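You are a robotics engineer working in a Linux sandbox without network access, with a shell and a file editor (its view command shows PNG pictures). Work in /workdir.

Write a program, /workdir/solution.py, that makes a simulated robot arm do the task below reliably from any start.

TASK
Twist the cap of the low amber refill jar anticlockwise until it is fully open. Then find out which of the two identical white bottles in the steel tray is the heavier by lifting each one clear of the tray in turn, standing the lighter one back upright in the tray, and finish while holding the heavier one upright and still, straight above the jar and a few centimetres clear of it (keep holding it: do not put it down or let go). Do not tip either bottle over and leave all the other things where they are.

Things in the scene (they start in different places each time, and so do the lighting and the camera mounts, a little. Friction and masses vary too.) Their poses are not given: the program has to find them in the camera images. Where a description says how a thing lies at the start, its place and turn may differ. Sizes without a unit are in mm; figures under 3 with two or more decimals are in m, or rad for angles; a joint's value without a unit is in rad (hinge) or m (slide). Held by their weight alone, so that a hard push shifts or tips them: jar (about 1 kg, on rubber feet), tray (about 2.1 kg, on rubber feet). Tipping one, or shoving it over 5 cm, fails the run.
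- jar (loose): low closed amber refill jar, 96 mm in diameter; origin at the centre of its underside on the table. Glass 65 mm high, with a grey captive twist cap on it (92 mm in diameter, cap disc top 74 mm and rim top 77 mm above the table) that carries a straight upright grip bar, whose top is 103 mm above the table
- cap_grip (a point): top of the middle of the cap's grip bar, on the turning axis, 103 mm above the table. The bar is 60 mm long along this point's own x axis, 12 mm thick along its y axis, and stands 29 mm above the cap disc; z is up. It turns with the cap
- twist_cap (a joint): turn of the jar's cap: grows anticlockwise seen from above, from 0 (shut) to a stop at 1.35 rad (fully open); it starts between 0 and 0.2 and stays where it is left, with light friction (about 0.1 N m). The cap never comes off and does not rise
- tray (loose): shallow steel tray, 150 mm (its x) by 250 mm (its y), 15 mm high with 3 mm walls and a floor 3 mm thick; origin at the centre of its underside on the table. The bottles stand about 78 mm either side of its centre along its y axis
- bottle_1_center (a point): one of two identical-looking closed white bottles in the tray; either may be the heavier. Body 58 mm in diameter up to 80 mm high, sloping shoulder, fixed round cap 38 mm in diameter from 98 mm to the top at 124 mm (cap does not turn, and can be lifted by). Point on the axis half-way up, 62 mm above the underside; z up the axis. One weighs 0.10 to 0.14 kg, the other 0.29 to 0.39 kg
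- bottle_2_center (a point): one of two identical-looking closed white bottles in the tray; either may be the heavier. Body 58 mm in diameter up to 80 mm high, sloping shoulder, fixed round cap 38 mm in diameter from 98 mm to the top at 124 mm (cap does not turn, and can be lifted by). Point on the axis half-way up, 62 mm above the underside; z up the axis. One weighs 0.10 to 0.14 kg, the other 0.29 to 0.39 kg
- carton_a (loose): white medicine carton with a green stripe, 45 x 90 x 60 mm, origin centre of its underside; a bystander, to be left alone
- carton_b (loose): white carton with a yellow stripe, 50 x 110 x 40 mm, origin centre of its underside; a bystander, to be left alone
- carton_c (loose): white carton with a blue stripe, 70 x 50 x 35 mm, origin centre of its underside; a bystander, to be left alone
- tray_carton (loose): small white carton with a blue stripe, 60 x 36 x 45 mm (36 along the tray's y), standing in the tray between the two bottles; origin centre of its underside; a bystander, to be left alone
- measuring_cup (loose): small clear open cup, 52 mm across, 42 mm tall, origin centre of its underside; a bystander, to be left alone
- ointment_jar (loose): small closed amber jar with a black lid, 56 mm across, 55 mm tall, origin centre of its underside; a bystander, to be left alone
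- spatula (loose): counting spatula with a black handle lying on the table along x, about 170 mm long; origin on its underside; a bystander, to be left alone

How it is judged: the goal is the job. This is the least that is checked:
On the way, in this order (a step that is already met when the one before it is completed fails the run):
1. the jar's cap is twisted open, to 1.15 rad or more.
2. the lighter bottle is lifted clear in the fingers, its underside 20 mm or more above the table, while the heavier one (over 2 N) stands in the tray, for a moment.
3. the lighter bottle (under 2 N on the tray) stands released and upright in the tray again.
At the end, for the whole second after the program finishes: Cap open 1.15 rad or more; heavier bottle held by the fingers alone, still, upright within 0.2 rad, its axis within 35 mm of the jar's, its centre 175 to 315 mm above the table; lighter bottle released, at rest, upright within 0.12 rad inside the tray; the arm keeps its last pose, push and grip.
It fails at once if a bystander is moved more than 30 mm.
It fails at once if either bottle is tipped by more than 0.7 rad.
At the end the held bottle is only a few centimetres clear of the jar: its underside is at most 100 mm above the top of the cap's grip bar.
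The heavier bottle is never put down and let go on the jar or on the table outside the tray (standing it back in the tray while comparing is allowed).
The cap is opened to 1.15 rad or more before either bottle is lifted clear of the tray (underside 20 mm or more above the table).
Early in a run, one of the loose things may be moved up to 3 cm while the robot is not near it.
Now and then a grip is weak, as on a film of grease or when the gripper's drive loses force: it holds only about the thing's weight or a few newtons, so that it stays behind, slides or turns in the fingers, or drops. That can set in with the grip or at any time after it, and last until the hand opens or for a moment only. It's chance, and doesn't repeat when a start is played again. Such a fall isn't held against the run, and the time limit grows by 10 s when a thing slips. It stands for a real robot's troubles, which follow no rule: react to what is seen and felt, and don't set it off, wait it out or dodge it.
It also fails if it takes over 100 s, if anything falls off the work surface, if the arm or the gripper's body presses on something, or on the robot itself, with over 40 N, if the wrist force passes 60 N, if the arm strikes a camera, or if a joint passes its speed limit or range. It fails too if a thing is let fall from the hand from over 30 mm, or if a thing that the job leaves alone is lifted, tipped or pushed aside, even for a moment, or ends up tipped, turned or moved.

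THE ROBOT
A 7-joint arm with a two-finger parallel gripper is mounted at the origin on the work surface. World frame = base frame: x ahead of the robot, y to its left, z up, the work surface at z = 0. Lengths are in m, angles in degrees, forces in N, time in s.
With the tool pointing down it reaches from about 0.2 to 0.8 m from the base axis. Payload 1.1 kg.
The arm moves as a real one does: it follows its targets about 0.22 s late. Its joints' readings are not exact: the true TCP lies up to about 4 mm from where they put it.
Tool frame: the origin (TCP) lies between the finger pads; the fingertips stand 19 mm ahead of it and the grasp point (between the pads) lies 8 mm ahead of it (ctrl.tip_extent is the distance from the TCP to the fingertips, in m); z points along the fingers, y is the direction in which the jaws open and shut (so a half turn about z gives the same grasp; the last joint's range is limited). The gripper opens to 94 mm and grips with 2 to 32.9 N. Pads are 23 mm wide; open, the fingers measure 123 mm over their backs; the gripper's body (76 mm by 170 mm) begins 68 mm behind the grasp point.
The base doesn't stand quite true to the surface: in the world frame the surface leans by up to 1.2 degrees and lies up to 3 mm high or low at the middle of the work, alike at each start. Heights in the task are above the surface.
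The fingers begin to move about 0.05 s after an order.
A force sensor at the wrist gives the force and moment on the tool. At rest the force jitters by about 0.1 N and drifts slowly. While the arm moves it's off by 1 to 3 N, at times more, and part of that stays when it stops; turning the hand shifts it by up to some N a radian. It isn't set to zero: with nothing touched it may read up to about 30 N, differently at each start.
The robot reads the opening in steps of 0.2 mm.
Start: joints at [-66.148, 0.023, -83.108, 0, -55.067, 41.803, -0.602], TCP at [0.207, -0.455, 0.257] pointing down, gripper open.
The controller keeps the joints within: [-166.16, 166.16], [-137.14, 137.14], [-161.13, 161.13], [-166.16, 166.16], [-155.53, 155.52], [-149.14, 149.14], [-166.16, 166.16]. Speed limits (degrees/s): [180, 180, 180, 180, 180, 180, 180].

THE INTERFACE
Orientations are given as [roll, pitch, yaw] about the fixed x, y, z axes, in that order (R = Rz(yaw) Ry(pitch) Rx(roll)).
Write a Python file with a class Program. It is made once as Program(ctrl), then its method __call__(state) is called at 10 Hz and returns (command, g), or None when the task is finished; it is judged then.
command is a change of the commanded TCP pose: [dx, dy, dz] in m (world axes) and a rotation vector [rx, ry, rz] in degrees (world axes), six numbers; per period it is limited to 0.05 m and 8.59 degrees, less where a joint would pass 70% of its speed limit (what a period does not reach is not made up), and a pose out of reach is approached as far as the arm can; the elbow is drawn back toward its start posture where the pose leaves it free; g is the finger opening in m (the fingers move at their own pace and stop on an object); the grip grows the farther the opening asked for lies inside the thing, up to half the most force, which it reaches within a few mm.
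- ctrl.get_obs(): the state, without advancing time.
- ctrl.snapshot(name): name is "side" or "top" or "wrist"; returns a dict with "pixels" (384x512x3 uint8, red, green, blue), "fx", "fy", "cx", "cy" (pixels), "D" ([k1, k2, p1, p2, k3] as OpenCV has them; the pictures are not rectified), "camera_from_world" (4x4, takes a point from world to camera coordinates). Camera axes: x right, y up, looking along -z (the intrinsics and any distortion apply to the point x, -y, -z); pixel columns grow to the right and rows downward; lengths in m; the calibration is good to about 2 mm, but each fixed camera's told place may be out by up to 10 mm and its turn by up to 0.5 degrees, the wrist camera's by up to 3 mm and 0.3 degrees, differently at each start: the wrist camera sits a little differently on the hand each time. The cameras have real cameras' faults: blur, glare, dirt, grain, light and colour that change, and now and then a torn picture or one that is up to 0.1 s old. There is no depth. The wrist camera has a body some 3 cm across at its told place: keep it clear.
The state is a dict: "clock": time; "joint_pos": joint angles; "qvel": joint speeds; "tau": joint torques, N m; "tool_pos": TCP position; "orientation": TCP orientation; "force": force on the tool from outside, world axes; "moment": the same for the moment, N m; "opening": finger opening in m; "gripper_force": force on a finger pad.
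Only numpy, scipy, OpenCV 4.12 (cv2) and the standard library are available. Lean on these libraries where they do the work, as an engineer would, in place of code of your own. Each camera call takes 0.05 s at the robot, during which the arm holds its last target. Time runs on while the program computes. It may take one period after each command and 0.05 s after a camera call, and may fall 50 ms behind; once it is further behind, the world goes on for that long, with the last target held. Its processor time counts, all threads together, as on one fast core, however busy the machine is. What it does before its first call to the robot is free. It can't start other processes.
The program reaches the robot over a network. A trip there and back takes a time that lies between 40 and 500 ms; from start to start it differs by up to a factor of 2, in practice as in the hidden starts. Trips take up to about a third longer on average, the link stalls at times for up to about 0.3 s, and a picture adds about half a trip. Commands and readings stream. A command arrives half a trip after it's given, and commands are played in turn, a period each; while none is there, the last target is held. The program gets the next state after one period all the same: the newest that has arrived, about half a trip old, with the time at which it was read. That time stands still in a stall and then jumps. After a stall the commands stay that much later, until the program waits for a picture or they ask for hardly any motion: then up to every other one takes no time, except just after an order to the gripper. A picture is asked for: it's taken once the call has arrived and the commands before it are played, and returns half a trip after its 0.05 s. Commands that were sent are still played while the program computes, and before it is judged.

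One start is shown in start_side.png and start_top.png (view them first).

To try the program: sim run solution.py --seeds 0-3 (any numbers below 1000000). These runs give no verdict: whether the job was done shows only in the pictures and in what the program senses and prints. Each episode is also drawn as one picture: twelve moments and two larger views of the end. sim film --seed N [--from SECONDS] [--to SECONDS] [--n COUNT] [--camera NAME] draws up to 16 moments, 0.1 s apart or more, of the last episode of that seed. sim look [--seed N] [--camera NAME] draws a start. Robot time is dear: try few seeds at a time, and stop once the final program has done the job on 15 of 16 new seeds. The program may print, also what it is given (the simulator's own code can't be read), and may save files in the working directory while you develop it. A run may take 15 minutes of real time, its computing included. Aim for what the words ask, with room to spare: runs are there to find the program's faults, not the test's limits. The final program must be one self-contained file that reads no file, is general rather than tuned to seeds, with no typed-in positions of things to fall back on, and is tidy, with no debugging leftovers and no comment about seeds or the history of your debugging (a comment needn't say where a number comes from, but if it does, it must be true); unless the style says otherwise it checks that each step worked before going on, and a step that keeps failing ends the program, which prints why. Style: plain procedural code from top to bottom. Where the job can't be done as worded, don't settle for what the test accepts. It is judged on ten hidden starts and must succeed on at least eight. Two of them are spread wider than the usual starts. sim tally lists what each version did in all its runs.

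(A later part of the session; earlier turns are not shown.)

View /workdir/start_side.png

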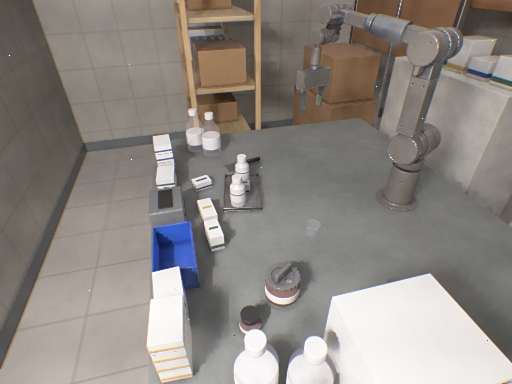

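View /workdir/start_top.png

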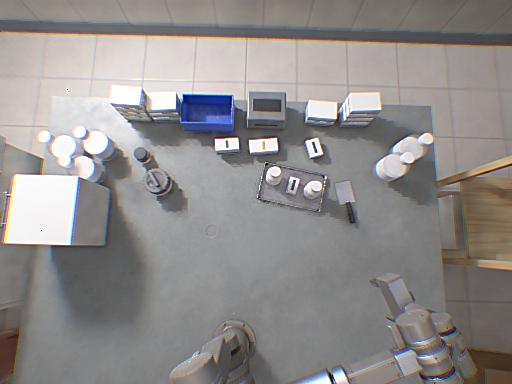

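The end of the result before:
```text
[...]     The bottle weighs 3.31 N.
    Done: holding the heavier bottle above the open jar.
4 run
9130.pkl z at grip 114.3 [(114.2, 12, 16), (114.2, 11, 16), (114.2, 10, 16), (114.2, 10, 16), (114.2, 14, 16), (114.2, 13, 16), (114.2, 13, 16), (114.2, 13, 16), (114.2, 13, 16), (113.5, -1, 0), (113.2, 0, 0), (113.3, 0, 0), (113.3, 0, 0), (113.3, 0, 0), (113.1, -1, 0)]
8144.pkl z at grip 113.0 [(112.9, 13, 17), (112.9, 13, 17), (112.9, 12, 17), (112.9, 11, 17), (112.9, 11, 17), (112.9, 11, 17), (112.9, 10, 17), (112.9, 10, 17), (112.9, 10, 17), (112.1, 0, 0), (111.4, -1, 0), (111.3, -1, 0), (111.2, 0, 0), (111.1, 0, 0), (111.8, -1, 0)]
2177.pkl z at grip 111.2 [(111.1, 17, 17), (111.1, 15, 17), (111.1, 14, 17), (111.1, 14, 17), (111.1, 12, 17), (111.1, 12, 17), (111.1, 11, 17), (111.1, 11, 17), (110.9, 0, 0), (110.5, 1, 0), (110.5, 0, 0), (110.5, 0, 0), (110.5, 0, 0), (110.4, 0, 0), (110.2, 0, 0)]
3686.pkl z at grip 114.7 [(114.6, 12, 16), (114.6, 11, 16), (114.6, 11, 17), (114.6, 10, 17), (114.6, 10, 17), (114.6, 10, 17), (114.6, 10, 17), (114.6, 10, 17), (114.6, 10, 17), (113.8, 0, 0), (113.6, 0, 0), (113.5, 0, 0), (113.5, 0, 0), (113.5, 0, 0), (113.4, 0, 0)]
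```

```bash
cd /workdir; sed -i '/print("DBG/d' solution.py; python3 -m pyflakes solution.py 2>/dev/null; awk 'length>120' solution.py; cat solution.py
```

```text
"""Twist the jar's cap open, weigh both bottles, and hold the heavier one above the jar.

The fixed cameras give rough places; the wrist camera gives exact ones by fitting the
known circles and rectangles of each thing to the edges in its pictures. Every function
that moves the robot is a generator that yields one command per period; job() runs them
in order. Lengths are in m, angles in degrees. A "place" is the centre of a thing's underside.
"""
from types import SimpleNamespace

import cv2
import numpy as np
from scipy import ndimage, optimize
from scipy.spatial.transform import Rotation

cv2.setNumThreads(1)

UP = np.array([0.0, 0.0, 1.0])

# The things: heights above their undersides, and sizes of the edges that show.
RIM_Z, RIM_OUTER, RIM_INNER = 0.077, 0.0457, 0.0326
BAR_Z, BAR_LENGTH, BAR_WIDTH = 0.103, 0.060, 0.012
CAP_Z, CAP_FOOT_Z, CAP_RADIUS, CAP_WIDTH = 0.124, 0.098, 0.0185, 0.038
BODY_Z, BODY_RADIUS, LABEL_Z = 0.080, 0.029, 0.060
TRAY_Z, TRAY_X, TRAY_Y, BOTTLE_OFFSET = 0.015, 0.147, 0.247, 0.078
LEAST_TURN, MOST_TURN = np.degrees([1.15, 1.35])

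# The hand. At yaw FACING the wrist camera is on the side away from the base.
OPEN, BAR_OPEN, SQUEEZE = 0.094, 0.045, 0.010
FACING = 180.0
BAR_GRIP_Z, CAP_GRIP_Z = 0.085, 0.102  # of the fingertips
CAP_HELD = CAP_Z - CAP_GRIP_Z          # length of a bottle's cap between the fingers
FIRM_GRIP = 10.0                       # N on a pad
PRESS = (13.0, 22.0)                   # N on the jar, so that it does not turn with its cap
STOP_RISE = 0.025                      # N m above the cap's friction
WEIGH_LIFT, CARRY_LIFT, FINAL_GAP = 0.030, 0.155, 0.040
WEIGHT_GAP = 0.7                       # N; the bottles differ by twice this at least
SLIDE_LIMIT = 0.005
TRIES = 4
LAST_REGRIP = 76.0                     # s; any later, there is no time to fetch the bottle anew

# Where the fixed cameras search, and the heights that the leaning surface may have.
TABLE = np.stack(np.meshgrid(np.arange(0.25, 0.78, 0.005), np.arange(-0.52, 0.48, 0.005), 0.0,
                             indexing="ij"), axis=-1)[:, :, 0]
PLACES = TABLE.reshape(-1, 3)
HEIGHTS = np.arange(-0.012, 0.0161, 0.004)


class Failure(Exception):
    """A step kept failing, so the job ends."""


# ---------------------------------------------------------------- pictures and outlines

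def take_view(ctrl, camera, blur=1.0, count=1):
    """Take an undistorted picture (the mean of `count`), with its edges and projection."""
    shots = [ctrl.snapshot(camera) for _ in range(count)]
    shot = shots[-1]
    K = np.array([[shot["fx"], 0, shot["cx"]], [0, shot["fy"], shot["cy"]], [0, 0, 1.0]])
    T = np.asarray(shot["camera_from_world"], float)
    pixels = np.mean([s["pixels"] for s in shots], axis=0, dtype=np.float32)
    rgb = cv2.undistort(pixels, K, np.asarray(shot["D"], float))
    grey = cv2.GaussianBlur(rgb.mean(axis=2), (0, 0), blur)
    gx = cv2.Sobel(grey, cv2.CV_32F, 1, 0, scale=1 / 8)
    gy = cv2.Sobel(grey, cv2.CV_32F, 0, 1, scale=1 / 8)
    # Edges are kept as doubled angles with a strength that levels off at 1, so that
    # neither their polarity nor the lighting matters.
    size = np.hypot(gx, gy) + 1e-6
    weight = 1 / (size * (size + 3 * np.median(size) + 1))
    edges = np.dstack([weight * (gx * gx - gy * gy), weight * 2 * gx * gy]).astype(np.float32)
    return SimpleNamespace(rgb=rgb, grey=grey, gy=gy, edges=edges, eye=np.linalg.inv(T)[:3, 3],
                           P=K @ np.diag([1.0, -1, -1]) @ T[:3])


def circle(radius, z, n):
    """Outline of a level circle. An outline has one row per point: position, then tangent."""
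    angle = np.arange(n) * 2 * np.pi / n
    c, s = np.cos(angle), np.sin(angle)
    return np.c_[radius * c, radius * s, np.full(n, z), -s, c, np.zeros(n)]


def rectangle(size_x, size_y, z, yaw, spacing):
    """Outline of a level rectangle."""
    xs = np.arange((spacing - size_x) / 2, size_x / 2, spacing)
    ys = np.arange((spacing - size_y) / 2, size_y / 2, spacing)
    rows = [(x, side * size_y / 2, z, 1, 0, 0) for side in (-1, 1) for x in xs]
    rows += [(side * size_x / 2, y, z, 0, 1, 0) for side in (-1, 1) for y in ys]
    return Rotation.from_euler("z", yaw, degrees=True).apply(np.reshape(rows, (-1, 3))).reshape(-1, 6)


def project(view, places, outline):
    """Pixel columns and rows of the outline's points, one row of them for each place."""
    a = (np.atleast_2d(places) @ view.P[:, :3].T + view.P[:, 3]).astype(np.float32)
    b = (outline[:, :3] @ view.P[:, :3].T).astype(np.float32)
    depth = a[:, 2:] + b[:, 2]
    return (a[:, :1] + b[:, 0]) / depth, (a[:, 1:2] + b[:, 1]) / depth


def sample(view, image, places, outline):
    """The image's values along the outline, one row for each place."""
    return cv2.remap(image, *project(view, places, outline), cv2.INTER_LINEAR)


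def edge_score(view, places, outline):
    """How well the picture's edges run along the outline at each place, from -1 to 1."""
    u, v = project(view, places, outline)
    tangent = (outline[:, 3:] @ view.P[:, :3].T).astype(np.float32)
    du, dv = tangent[:, 0] - u * tangent[:, 2], tangent[:, 1] - v * tangent[:, 2]
    edge = cv2.remap(view.edges, u, v, cv2.INTER_LINEAR)
    along = edge[..., 0] * (dv * dv - du * du) - edge[..., 1] * 2 * du * dv
    return (along / (du * du + dv * dv)).mean(axis=1)


def grid(centre, reach, spacing):
    """Places within `reach` of the centre, level with it."""
    offsets = np.arange(-reach, reach + spacing / 2, spacing)
    return centre + np.stack(np.meshgrid(offsets, offsets, 0.0), axis=-1).reshape(-1, 3)


def search(score, guess, reach):
    """The best place on a grid around the guess, at any height the surface may have."""
    levels = [grid(np.r_[guess[:2], z], reach, reach / 22) for z in HEIGHTS]
    return np.concatenate(levels)[np.argmax([score(places) for places in levels])]


def refine(score, start):
    """The place near `start` with the highest score, and that score."""
    simplex = start + np.vstack([np.zeros(3), np.diag([0.001, 0.001, 0.003])])
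    best = optimize.minimize(lambda place: -score(place).item(), start, method="Nelder-Mead",
                             options={"initial_simplex": simplex, "xatol": 1e-4, "fatol": 1e-3})
    return best.x, -best.fun


def peaks(score, count):
    """Indices into PLACES of the highest separate peaks of a score."""
    score = score.reshape(TABLE.shape[:2])
    found = np.flatnonzero(score == ndimage.maximum_filter(score, 15))
    return found[np.argsort(-score.flat[found])][:count]


# ---------------------------------------------------------------- finding the things

def guess_jar(top, side):
    """Likely places of the jar, best first: a round rim, not white, above an amber band."""
    rim = np.r_[circle(RIM_OUTER, RIM_Z, 36), circle(RIM_INNER, RIM_Z, 28)]
    inside = sample(top, top.grey, PLACES, circle(0.02, RIM_Z, 12)).mean(axis=1)
    around = np.median(sample(top, top.grey, PLACES, circle(0.075, 0, 16)), axis=1)
    from_top = edge_score(top, PLACES, rim) - np.clip(inside / (around + 1) - 1, 0, 1)
    red = (side.rgb[..., 0] - side.rgb[..., 1]) / (side.rgb.sum(axis=2) + 30)
    band = circle(0.048, 0.055, 24)
    band = band[band[:, :2] @ (side.eye - PLACES.mean(axis=0))[:2] > 0]
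    amber = np.clip(sample(side, red - np.median(red), PLACES, band) / 0.06, 0, 1).mean(axis=1)
    from_side = (amber + edge_score(side, PLACES, rim)).reshape(TABLE.shape[:2])
    # The filter allows for the two cameras' disagreement.
    return PLACES[peaks(from_top + ndimage.maximum_filter(from_side, 7).ravel(), 3)]


def fit_tray(view, guess, yaws, reach):
    """The tray's rim near a guess."""
    places = grid(guess, reach, 0.004)
    scores = np.array([edge_score(view, places, rectangle(TRAY_X, TRAY_Y, TRAY_Z, yaw, 0.012)) for yaw in yaws])
    i, j = np.unravel_index(scores.argmax(), scores.shape)
    return SimpleNamespace(place=places[j], yaw=yaws[i], score=scores[i, j])


def guess_tray(top):
    """Likely poses of the tray, best first: its rim around a carton's blue stripe."""
    blue = cv2.GaussianBlur((top.rgb[..., 2] - top.rgb[..., 0]) / (top.rgb.sum(axis=2) + 30), (0, 0), 1)
    stripe = (sample(top, blue, PLACES, circle(0.003, 0.048, 4)).mean(axis=1)
              - np.quantile(sample(top, blue, PLACES, circle(0.03, 0.048, 12)), 0.75, axis=1))
    trays = []
    for i in peaks(stripe, 5):
        trays.append(fit_tray(top, PLACES[i], np.arange(-88, 90, 4), 0.044))
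        trays[-1].score += stripe[i]
    return sorted(trays, key=lambda tray: -tray.score)[:3]


def fit_jar(view, guess, reach):
    """The jar's place and the direction of its bar, or None if it is not seen."""
    def score(places, n=120):
        # The rim is brighter than the groove inside it, which tells the groove's two edges apart.
        rise = (sample(view, view.grey, places, circle(RIM_INNER + 0.0006, RIM_Z, n))
                - sample(view, view.grey, places, circle(RIM_INNER - 0.0006, RIM_Z, n)))
        rim = np.r_[circle(RIM_OUTER, RIM_Z, n // 2), circle(RIM_INNER, RIM_Z, n)]
        return (2 * edge_score(view, places, rim) + (rise / (np.abs(rise) + 4)).mean(axis=1)) / 3

    place, rim_score = refine(score, search(lambda places: score(places, 32), guess, reach))
    near = grid(place, 0.001, 0.0005)
    yaws = np.arange(-110.0, 70.0)  # the half turn from which the last joint can do the whole twist
    bar = [edge_score(view, near, rectangle(BAR_LENGTH, BAR_WIDTH, BAR_Z, yaw, 0.002)).max() for yaw in yaws]
    if rim_score < 0.33 or max(bar) < 0.25:
        return None
    return SimpleNamespace(place=place, bar=yaws[np.argmax(bar)])


def bottle_outline(view, place):
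    """The top of an upright bottle's cap, and what the cap does not hide of its shoulder."""
    body = circle(BODY_RADIUS, BODY_Z, 60)
    for z in (CAP_FOOT_Z, CAP_Z):
        to_eye = view.eye - place - body[:, :3]
        crossing = body[:, :2] + to_eye[:, :2] * (z - BODY_Z) / to_eye[:, 2:]
        body = body[np.linalg.norm(crossing, axis=1) > CAP_RADIUS + 0.002]
    return np.r_[circle(CAP_RADIUS, CAP_Z, 50), body]


def fit_bottle(view, guess, reach, other_view=None):
    """The place of an upright bottle, or None if it is not seen. A second view fixes its height better."""
    rough = bottle_outline(view, guess)[::2]
    start = search(lambda places: edge_score(view, places, rough), guess, reach)
    outlines = [(v, bottle_outline(v, start)) for v in (view, other_view) if v]
    place, score = refine(lambda p: np.mean([edge_score(v, p, outline) for v, outline in outlines]), start)
    return SimpleNamespace(place=place) if score > 0.33 else None


def measure_slide(robot, grip):
    """How far the held bottle has slid down, from its label's shift in the wrist picture.

    A bottle that has swung in the fingers, or is not recognised, counts as slid too.
    """
    label = np.array([-pointing_down(FACING).apply([BODY_RADIUS, 0, 0]) + z * UP for z in (LABEL_Z, LABEL_Z - 0.01)])
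    (u, _), (v, v_lower) = (a[0] for a in project(grip.view, grip.seen_at, label))
    zoom, margin = 4, 10

    def patch(view, border):
        cut = cv2.getRectSubPix(view.gy, (30 + 2 * border, 16 + 2 * border), (float(u), float(v)))
        return cv2.resize(cut, None, fx=zoom, fy=zoom, interpolation=cv2.INTER_CUBIC)

    slide = CAP_HELD
    for _ in range(2):  # one bad picture must not pass for a slip
        now = take_view(robot.ctrl, "wrist")
        match = cv2.matchTemplate(patch(now, margin), patch(grip.view, 0), cv2.TM_CCOEFF_NORMED)
        _, likeness, _, (_, row) = cv2.minMaxLoc(match)
        if likeness > 0.5:
            slide = min(slide, 0.01 * abs((row / zoom - margin) / (v_lower - v)))
        if slide < SLIDE_LIMIT:
            break
    return slide


# ---------------------------------------------------------------- moving and feeling

def pointing_down(yaw):
    return Rotation.from_euler("xyz", [180, 0, yaw], degrees=True)


def wrap(angle):
    return (angle + 180) % 360 - 180


def distance(a, b):
    """The level distance between two points."""
    return np.linalg.norm((a - b)[:2])


def step(robot, pos, yaw):
    """Spend one period commanding the TCP to a pose."""
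    command = np.r_[pos - robot.pos, 0, 0, yaw - robot.yaw]
    robot.pos, robot.yaw = pos, yaw
    yield command, robot.opening


def next_reading(robot):
    """Hold still until a newer state has arrived."""
    clock = robot.state["clock"]
    while robot.state["clock"] <= clock:
        yield from step(robot, robot.pos, robot.yaw)


def upward_force(robot, count):
    """Hold still and return the mean of the next readings of the upward force on the tool."""
    forces = []
    for _ in range(count):
        yield from next_reading(robot)
        forces.append(robot.state["force"][2])
    return np.mean(forces)


def ease(length, turn, speed):
    """The share of a smooth move that is done after each of its periods."""
    periods = int(np.ceil(10 * max(length / speed, np.sqrt(length / 0.15), abs(turn) / 52, 0.3)))
    u = np.arange(1, periods + 1) / periods
    return u * u * (3 - 2 * u)


def move(robot, pos, yaw=None, speed=0.25, only_while=None):
    """Move in a straight line. Returns False if it broke off as `only_while` failed."""
    start, start_yaw = robot.pos, robot.yaw
    turn = 0.0 if yaw is None else yaw - start_yaw
    for share in ease(np.linalg.norm(pos - start), turn, speed):
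        if only_while and not only_while(robot):
            return False
        yield from step(robot, start + share * (pos - start), start_yaw + share * turn)
    return True


def settle(robot):
    """Wait for the arm to come to rest at its target. Returns whether it did."""
    for _ in range(20):
        before = robot.state["tool_pos"]
        yield from next_reading(robot)
        pos, yaw = robot.state["tool_pos"], robot.state["orientation"][2]
        if (np.linalg.norm(pos - before) < 0.001 and np.linalg.norm(pos - robot.pos) < 0.003
                and abs(wrap(yaw - robot.yaw)) < 1):
            return True
    return False


def look(robot, place, height, yaw):
    """Put the wrist camera straight above a place and take a picture."""
    yield from move(robot, place + height * UP - pointing_down(yaw).apply(robot.camera), yaw)
    if not (yield from settle(robot)):
        robot.pos = np.array(robot.state["tool_pos"])
    return take_view(robot.ctrl, "wrist")


def look_at(robot, fit, place, height, yaw):
    """Look until `fit` finds a thing right below the camera, where it was expected.

    If it finds nothing, the next look is from higher up. Returns None if that does not help.
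    """
    misses, wide = 0, False
    for _ in range(5):
        view = yield from look(robot, place, height + 0.08 * wide, yaw)
        found = fit(view, place, 0.08 if wide else 0.05)
        if found and not wide and distance(found.place, place) < 0.008:
            found.view, found.moment = view, robot.state["moment"][2]
            return found
        wide = found is None
        misses += wide
        if misses == 3:
            break
        if found:
            place = found.place
    return None


def corrected(robot, place):
    """A place seen by the wrist camera at the present yaw, less the camera's mounting error."""
    return place - pointing_down(robot.yaw).apply(robot.camera_error)


def grasp(robot, place, top_z, grip_z, width, yaw):
    """Lower the open fingers round a part and close them on it.

    Returns the upward force read just before closing, or None if the grip is bad.
    """
    tips = robot.ctrl.tip_extent
    yield from move(robot, place + (top_z + tips + 0.015) * UP, yaw)
    yield from move(robot, place + (grip_z + tips) * UP)
    if not (yield from settle(robot)):
        return None
    tare = yield from upward_force(robot, 4)
    robot.opening = width - SQUEEZE
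    for _ in range(15):
        yield from next_reading(robot)
        if robot.state["gripper_force"] > FIRM_GRIP and abs(robot.state["opening"] - width) < 0.003:
            return tare
    return None


def release(robot, opening):
    """Open the fingers, see that they did open, and rise clear."""
    robot.opening = opening
    for _ in range(30):
        yield from next_reading(robot)
        if robot.state["opening"] > opening - 0.01:
            yield from move(robot, robot.pos + 0.045 * UP)
            robot.opening = OPEN
            return
    raise Failure("the fingers did not open")


# ---------------------------------------------------------------- the jar

def look_at_jar(robot, place, yaw):
    return (yield from look_at(robot, fit_jar, place, 0.32, yaw))


def locate_jar(robot, guesses):
    """Find the jar, and calibrate the wrist camera and moment sensor over a quarter turn.

    The jar is looked at before, at the end of and after that turn, to be sure it stood still.
    """
    quarter_turn = (pointing_down(FACING + 90).as_matrix() - pointing_down(FACING).as_matrix())[:2, :2]
    for guess in guesses:
        jar = yield from look_at_jar(robot, guess, FACING)
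        for _ in range(3):
            before = jar
            turned = before and (yield from look_at_jar(robot, before.place, FACING + 90))
            jar = turned and (yield from look_at_jar(robot, turned.place, FACING))
            if not jar:
                break
            apart = turned.place - jar.place
            error = np.r_[np.linalg.solve(quarter_turn, apart[:2]), 0]
            if (distance(before.place, jar.place) < 0.002 and np.linalg.norm(error) < 0.008
                    and abs(apart[2]) < 0.006 and abs(bar_turn(turned, jar)) < 6):
                robot.camera_error, robot.moment_drift = error, (turned.moment - jar.moment) / 90
                jar.place = corrected(robot, jar.place) + apart[2] / 2 * UP
                return jar
    raise Failure("the jar was not found")


def bar_turn(before, after):
    """The anticlockwise turn of the bar between two looks."""
    return (after.bar - before.bar + 45) % 180 - 45


def twist(robot, tare, turned):
    """Turn the gripped bar, pressing on it, until the stop is felt. Returns whether it was.

    The bar goes briskly to a little short of where the stop can be, and slowly from there,
    where the stop shows as a rise of the moment above the cap's own friction.
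    """
    start, start_yaw = robot.pos, robot.yaw

    def press():
        return robot.state["force"][2] - tare

    def turn_to(angle):
        excess = press() - np.clip(press(), *PRESS)
        height = np.clip(robot.pos[2] - start[2] + 3e-5 * excess, -0.005, 0.002)
        yield from step(robot, start + height * UP, start_yaw + angle)

    def prised_open():
        return robot.state["opening"] > BAR_WIDTH + 0.004

    for _ in range(12):
        yield from turn_to(0.0)
        if press() > PRESS[0] / 2:
            break
    brisk = LEAST_TURN - 9 - turned
    for share in ease(0.0, 1.3 * brisk, 1.0):
        yield from turn_to(share * brisk)
        if prised_open():
            return False
    moments = []
    for angle in np.arange(brisk, max(MOST_TURN - turned, 0.0) + 15, 0.6):
        before = robot.state
        yield from turn_to(angle)
        if prised_open():
            return False
        advance = wrap(robot.state["orientation"][2] - before["orientation"][2])
        slow_and_steady = moments or (angle > brisk + 2 and 0.3 < advance < 1.5)
        if robot.state["clock"] > before["clock"] and slow_and_steady:
            reached = wrap(robot.state["orientation"][2] - start_yaw)
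            moments.append(robot.moment_drift * reached - robot.state["moment"][2])
        if len(moments) > 5 and min(moments[-3:]) > np.median(moments[-12:-3]) + STOP_RISE:
            return True
    return False


def open_cap(robot, jar):
    """Twist the cap until its stop is felt and its turn is seen. Returns the jar's place."""
    shut, turned = jar, 0.0
    for _ in range(TRIES):
        robot.opening = BAR_OPEN
        yaw = FACING + shut.bar + turned
        tare = yield from grasp(robot, jar.place, BAR_Z, BAR_GRIP_Z, BAR_WIDTH, yaw)
        unloaded = robot.pos
        at_stop = tare is not None and (yield from twist(robot, tare, turned))
        # An arm that is still pressing would spring down onto the rim as the fingers open.
        yield from move(robot, unloaded)
        yield from settle(robot)
        yield from release(robot, BAR_OPEN)
        jar = yield from look_at_jar(robot, jar.place, np.clip(robot.yaw, FACING, FACING + 90))
        if jar is None:
            raise Failure("the jar was not seen again after twisting")
        jar.place = np.r_[corrected(robot, jar.place)[:2], shut.place[2]]
        turned = bar_turn(shut, jar)
        print(f"Cap turned by {turned:.0f} degrees; its stop was {'felt' if at_stop else 'not felt'}.")
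        if at_stop and turned > LEAST_TURN + 1:
            return jar.place
    raise Failure("the cap did not reach its stop")


# ---------------------------------------------------------------- the bottles

def locate_bottles(robot, guesses):
    """Find both bottles from above the tray. That view is kept to fix their heights."""
    for tray in guesses:
        for _ in range(3):
            guess = tray.place
            view = yield from look(robot, guess, 0.36, FACING)
            tray = fit_tray(view, guess, tray.yaw + np.arange(-10, 11, 2), 0.06)
            if distance(tray.place, guess) > 0.025:
                continue
            along = Rotation.from_euler("z", tray.yaw, degrees=True).apply([0, BOTTLE_OFFSET, 0])
            found = [fit_bottle(view, tray.place + side * along, 0.05) for side in (1, -1)]
            if all(found):
                return [SimpleNamespace(place=bottle.place, tray_view=view, weight=None) for bottle in found]
    raise Failure("the two bottles were not found")


def look_at_bottle(robot, bottle):
    """See that a bottle stands upright, and bring its place up to date."""
    found = yield from look_at(robot, fit_bottle, bottle.place, 0.33, FACING)
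    if not found:
        raise Failure("a bottle was not seen standing upright")
    height = bottle.place[2]
    if bottle.tray_view and distance(found.place, bottle.place) < 0.008:
        height = (fit_bottle(found.view, found.place, 0.004, bottle.tray_view) or bottle).place[2]
    bottle.place, bottle.tray_view = np.r_[found.place[:2], height], None


def in_hand(robot):
    return robot.state["opening"] > CAP_WIDTH - 0.004


def held_firmly(robot):
    return in_hand(robot) and robot.state["gripper_force"] > FIRM_GRIP


def put_back(robot, grip, slide):
    """Stand the held bottle where it was taken from, feeling for the tray, and let go."""
    def lower_to(height):
        yield from move(robot, np.r_[grip.pos[:2], min(robot.pos[2], grip.pos[2] + height)],
                        speed=0.08, only_while=in_hand)

    # Pause where fingers that have lost the bottle would be about to come down on top of it.
    yield from lower_to(CAP_HELD)
    yield from settle(robot)
    yield from lower_to(slide + 0.004)
    standing = grip.tare + 0.5
    while in_hand(robot) and robot.pos[2] > grip.pos[2] - 0.006:
        if robot.state["force"][2] > standing and (yield from upward_force(robot, 2)) > standing:
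            break
        yield from step(robot, robot.pos - (0.0007 if robot.pos[2] > grip.pos[2] else 0.0003) * UP, robot.yaw)
    yield from release(robot, OPEN)


def lift(robot, bottle):
    """Lift a bottle clear of the tray and weigh it. Returns the grip, which has held."""
    for _ in range(TRIES):
        yield from look_at_bottle(robot, bottle)
        tare = yield from grasp(robot, corrected(robot, bottle.place), CAP_Z, CAP_GRIP_Z, CAP_WIDTH, FACING)
        if tare is None:
            print("The grip on the bottle was bad.")
            yield from release(robot, OPEN)
            continue
        grip = SimpleNamespace(pos=robot.pos, tare=tare, seen_at=bottle.place,
                               view=take_view(robot.ctrl, "wrist"))
        lifted = yield from move(robot, grip.pos + WEIGH_LIFT * UP, speed=0.03, only_while=held_firmly)
        yield from settle(robot)
        weight = grip.tare - (yield from upward_force(robot, 6))
        slide = measure_slide(robot, grip)
        if lifted and held_firmly(robot) and slide < SLIDE_LIMIT and weight > 0.5:
            print(f"The bottle weighs {weight:.2f} N.")
            bottle.weight = weight
            return grip
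        print("The bottle slipped while it was lifted.")
        yield from put_back(robot, grip, slide)
    raise Failure("a bottle could not be lifted")


def find_heavier(robot, bottles):
    """Weigh both bottles in turn. Returns the heavier one and the grip that holds it."""
    first, second = bottles
    for _ in range(2):
        grip = yield from lift(robot, first)
        yield from put_back(robot, grip, 0.0)
        yield from look_at_bottle(robot, first)
        grip = yield from lift(robot, second)
        if second.weight > first.weight + WEIGHT_GAP:
            return second, grip
        yield from put_back(robot, grip, 0.0)
        yield from look_at_bottle(robot, second)
        if first.weight > second.weight + WEIGHT_GAP:
            return first, (yield from lift(robot, first))
    raise Failure("the bottles' weights could not be told apart")


def carry(robot, goal, height, only_while):
    """Go up to a height, across, and down to the goal. Returns False if it broke off."""
    for waypoint in (np.r_[robot.pos[:2], height], np.r_[goal[:2], height], goal):
        if not (yield from move(robot, waypoint, speed=0.15, only_while=only_while)):
            return False
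    return True


def hold_above_jar(robot, bottle, grip, jar_place):
    """Carry the held bottle to above the jar. If it slips, take it back and grip it anew."""
    goal = jar_place + (BAR_Z + FINAL_GAP + CAP_GRIP_Z + robot.ctrl.tip_extent) * UP
    for _ in range(TRIES):
        height = max(grip.pos[2] + CARRY_LIFT, goal[2])
        arrived = yield from carry(robot, goal, height, held_firmly)
        last_held_at = robot.state["tool_pos"]
        arrived &= yield from settle(robot)
        slide = measure_slide(robot, grip)
        yield from next_reading(robot)
        if arrived and held_firmly(robot) and slide < SLIDE_LIMIT:
            return
        print("The bottle slipped while it was carried.")
        if in_hand(robot) and robot.state["clock"] > LAST_REGRIP:
            print("There is no time to grip it anew, so it is held as it is.")
            if (yield from carry(robot, goal + slide * UP, height + slide, in_hand)) and (yield from settle(robot)):
                return
        if distance(robot.pos, grip.pos) > 0.001:
            yield from carry(robot, np.r_[grip.pos[:2], height], height + slide, in_hand)
        if in_hand(robot):
            yield from put_back(robot, grip, slide)
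        else:
            robot.opening = OPEN
            bottle.place = np.r_[last_held_at[:2], bottle.place[2]]
        grip = yield from lift(robot, bottle)
    raise Failure("the bottle kept slipping")


# ---------------------------------------------------------------- the job

def job(robot):
    ctrl = robot.ctrl
    robot.pos, robot.yaw = np.array(robot.state["tool_pos"]), robot.state["orientation"][2]
    robot.camera = pointing_down(robot.yaw).inv().apply(take_view(ctrl, "wrist").eye - robot.pos)
    top = take_view(ctrl, "top", blur=0.8, count=2)
    side = take_view(ctrl, "side", blur=0.8)

    jar = yield from locate_jar(robot, guess_jar(top, side))
    jar_place = yield from open_cap(robot, jar)
    bottles = yield from locate_bottles(robot, guess_tray(top))
    heavier, grip = yield from find_heavier(robot, bottles)
    yield from hold_above_jar(robot, heavier, grip, jar_place)
    print("Done: holding the heavier bottle above the open jar.")


class Program:
    def __init__(self, ctrl):
        self.robot = SimpleNamespace(ctrl=ctrl, state=None, opening=OPEN)
        self.commands = job(self.robot)

    def __call__(self, state):
        self.robot.state = state
        try:
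            return next(self.commands, None)
        except Failure as failure:
            print(f"Stopped: {failure}.")
            return None
```

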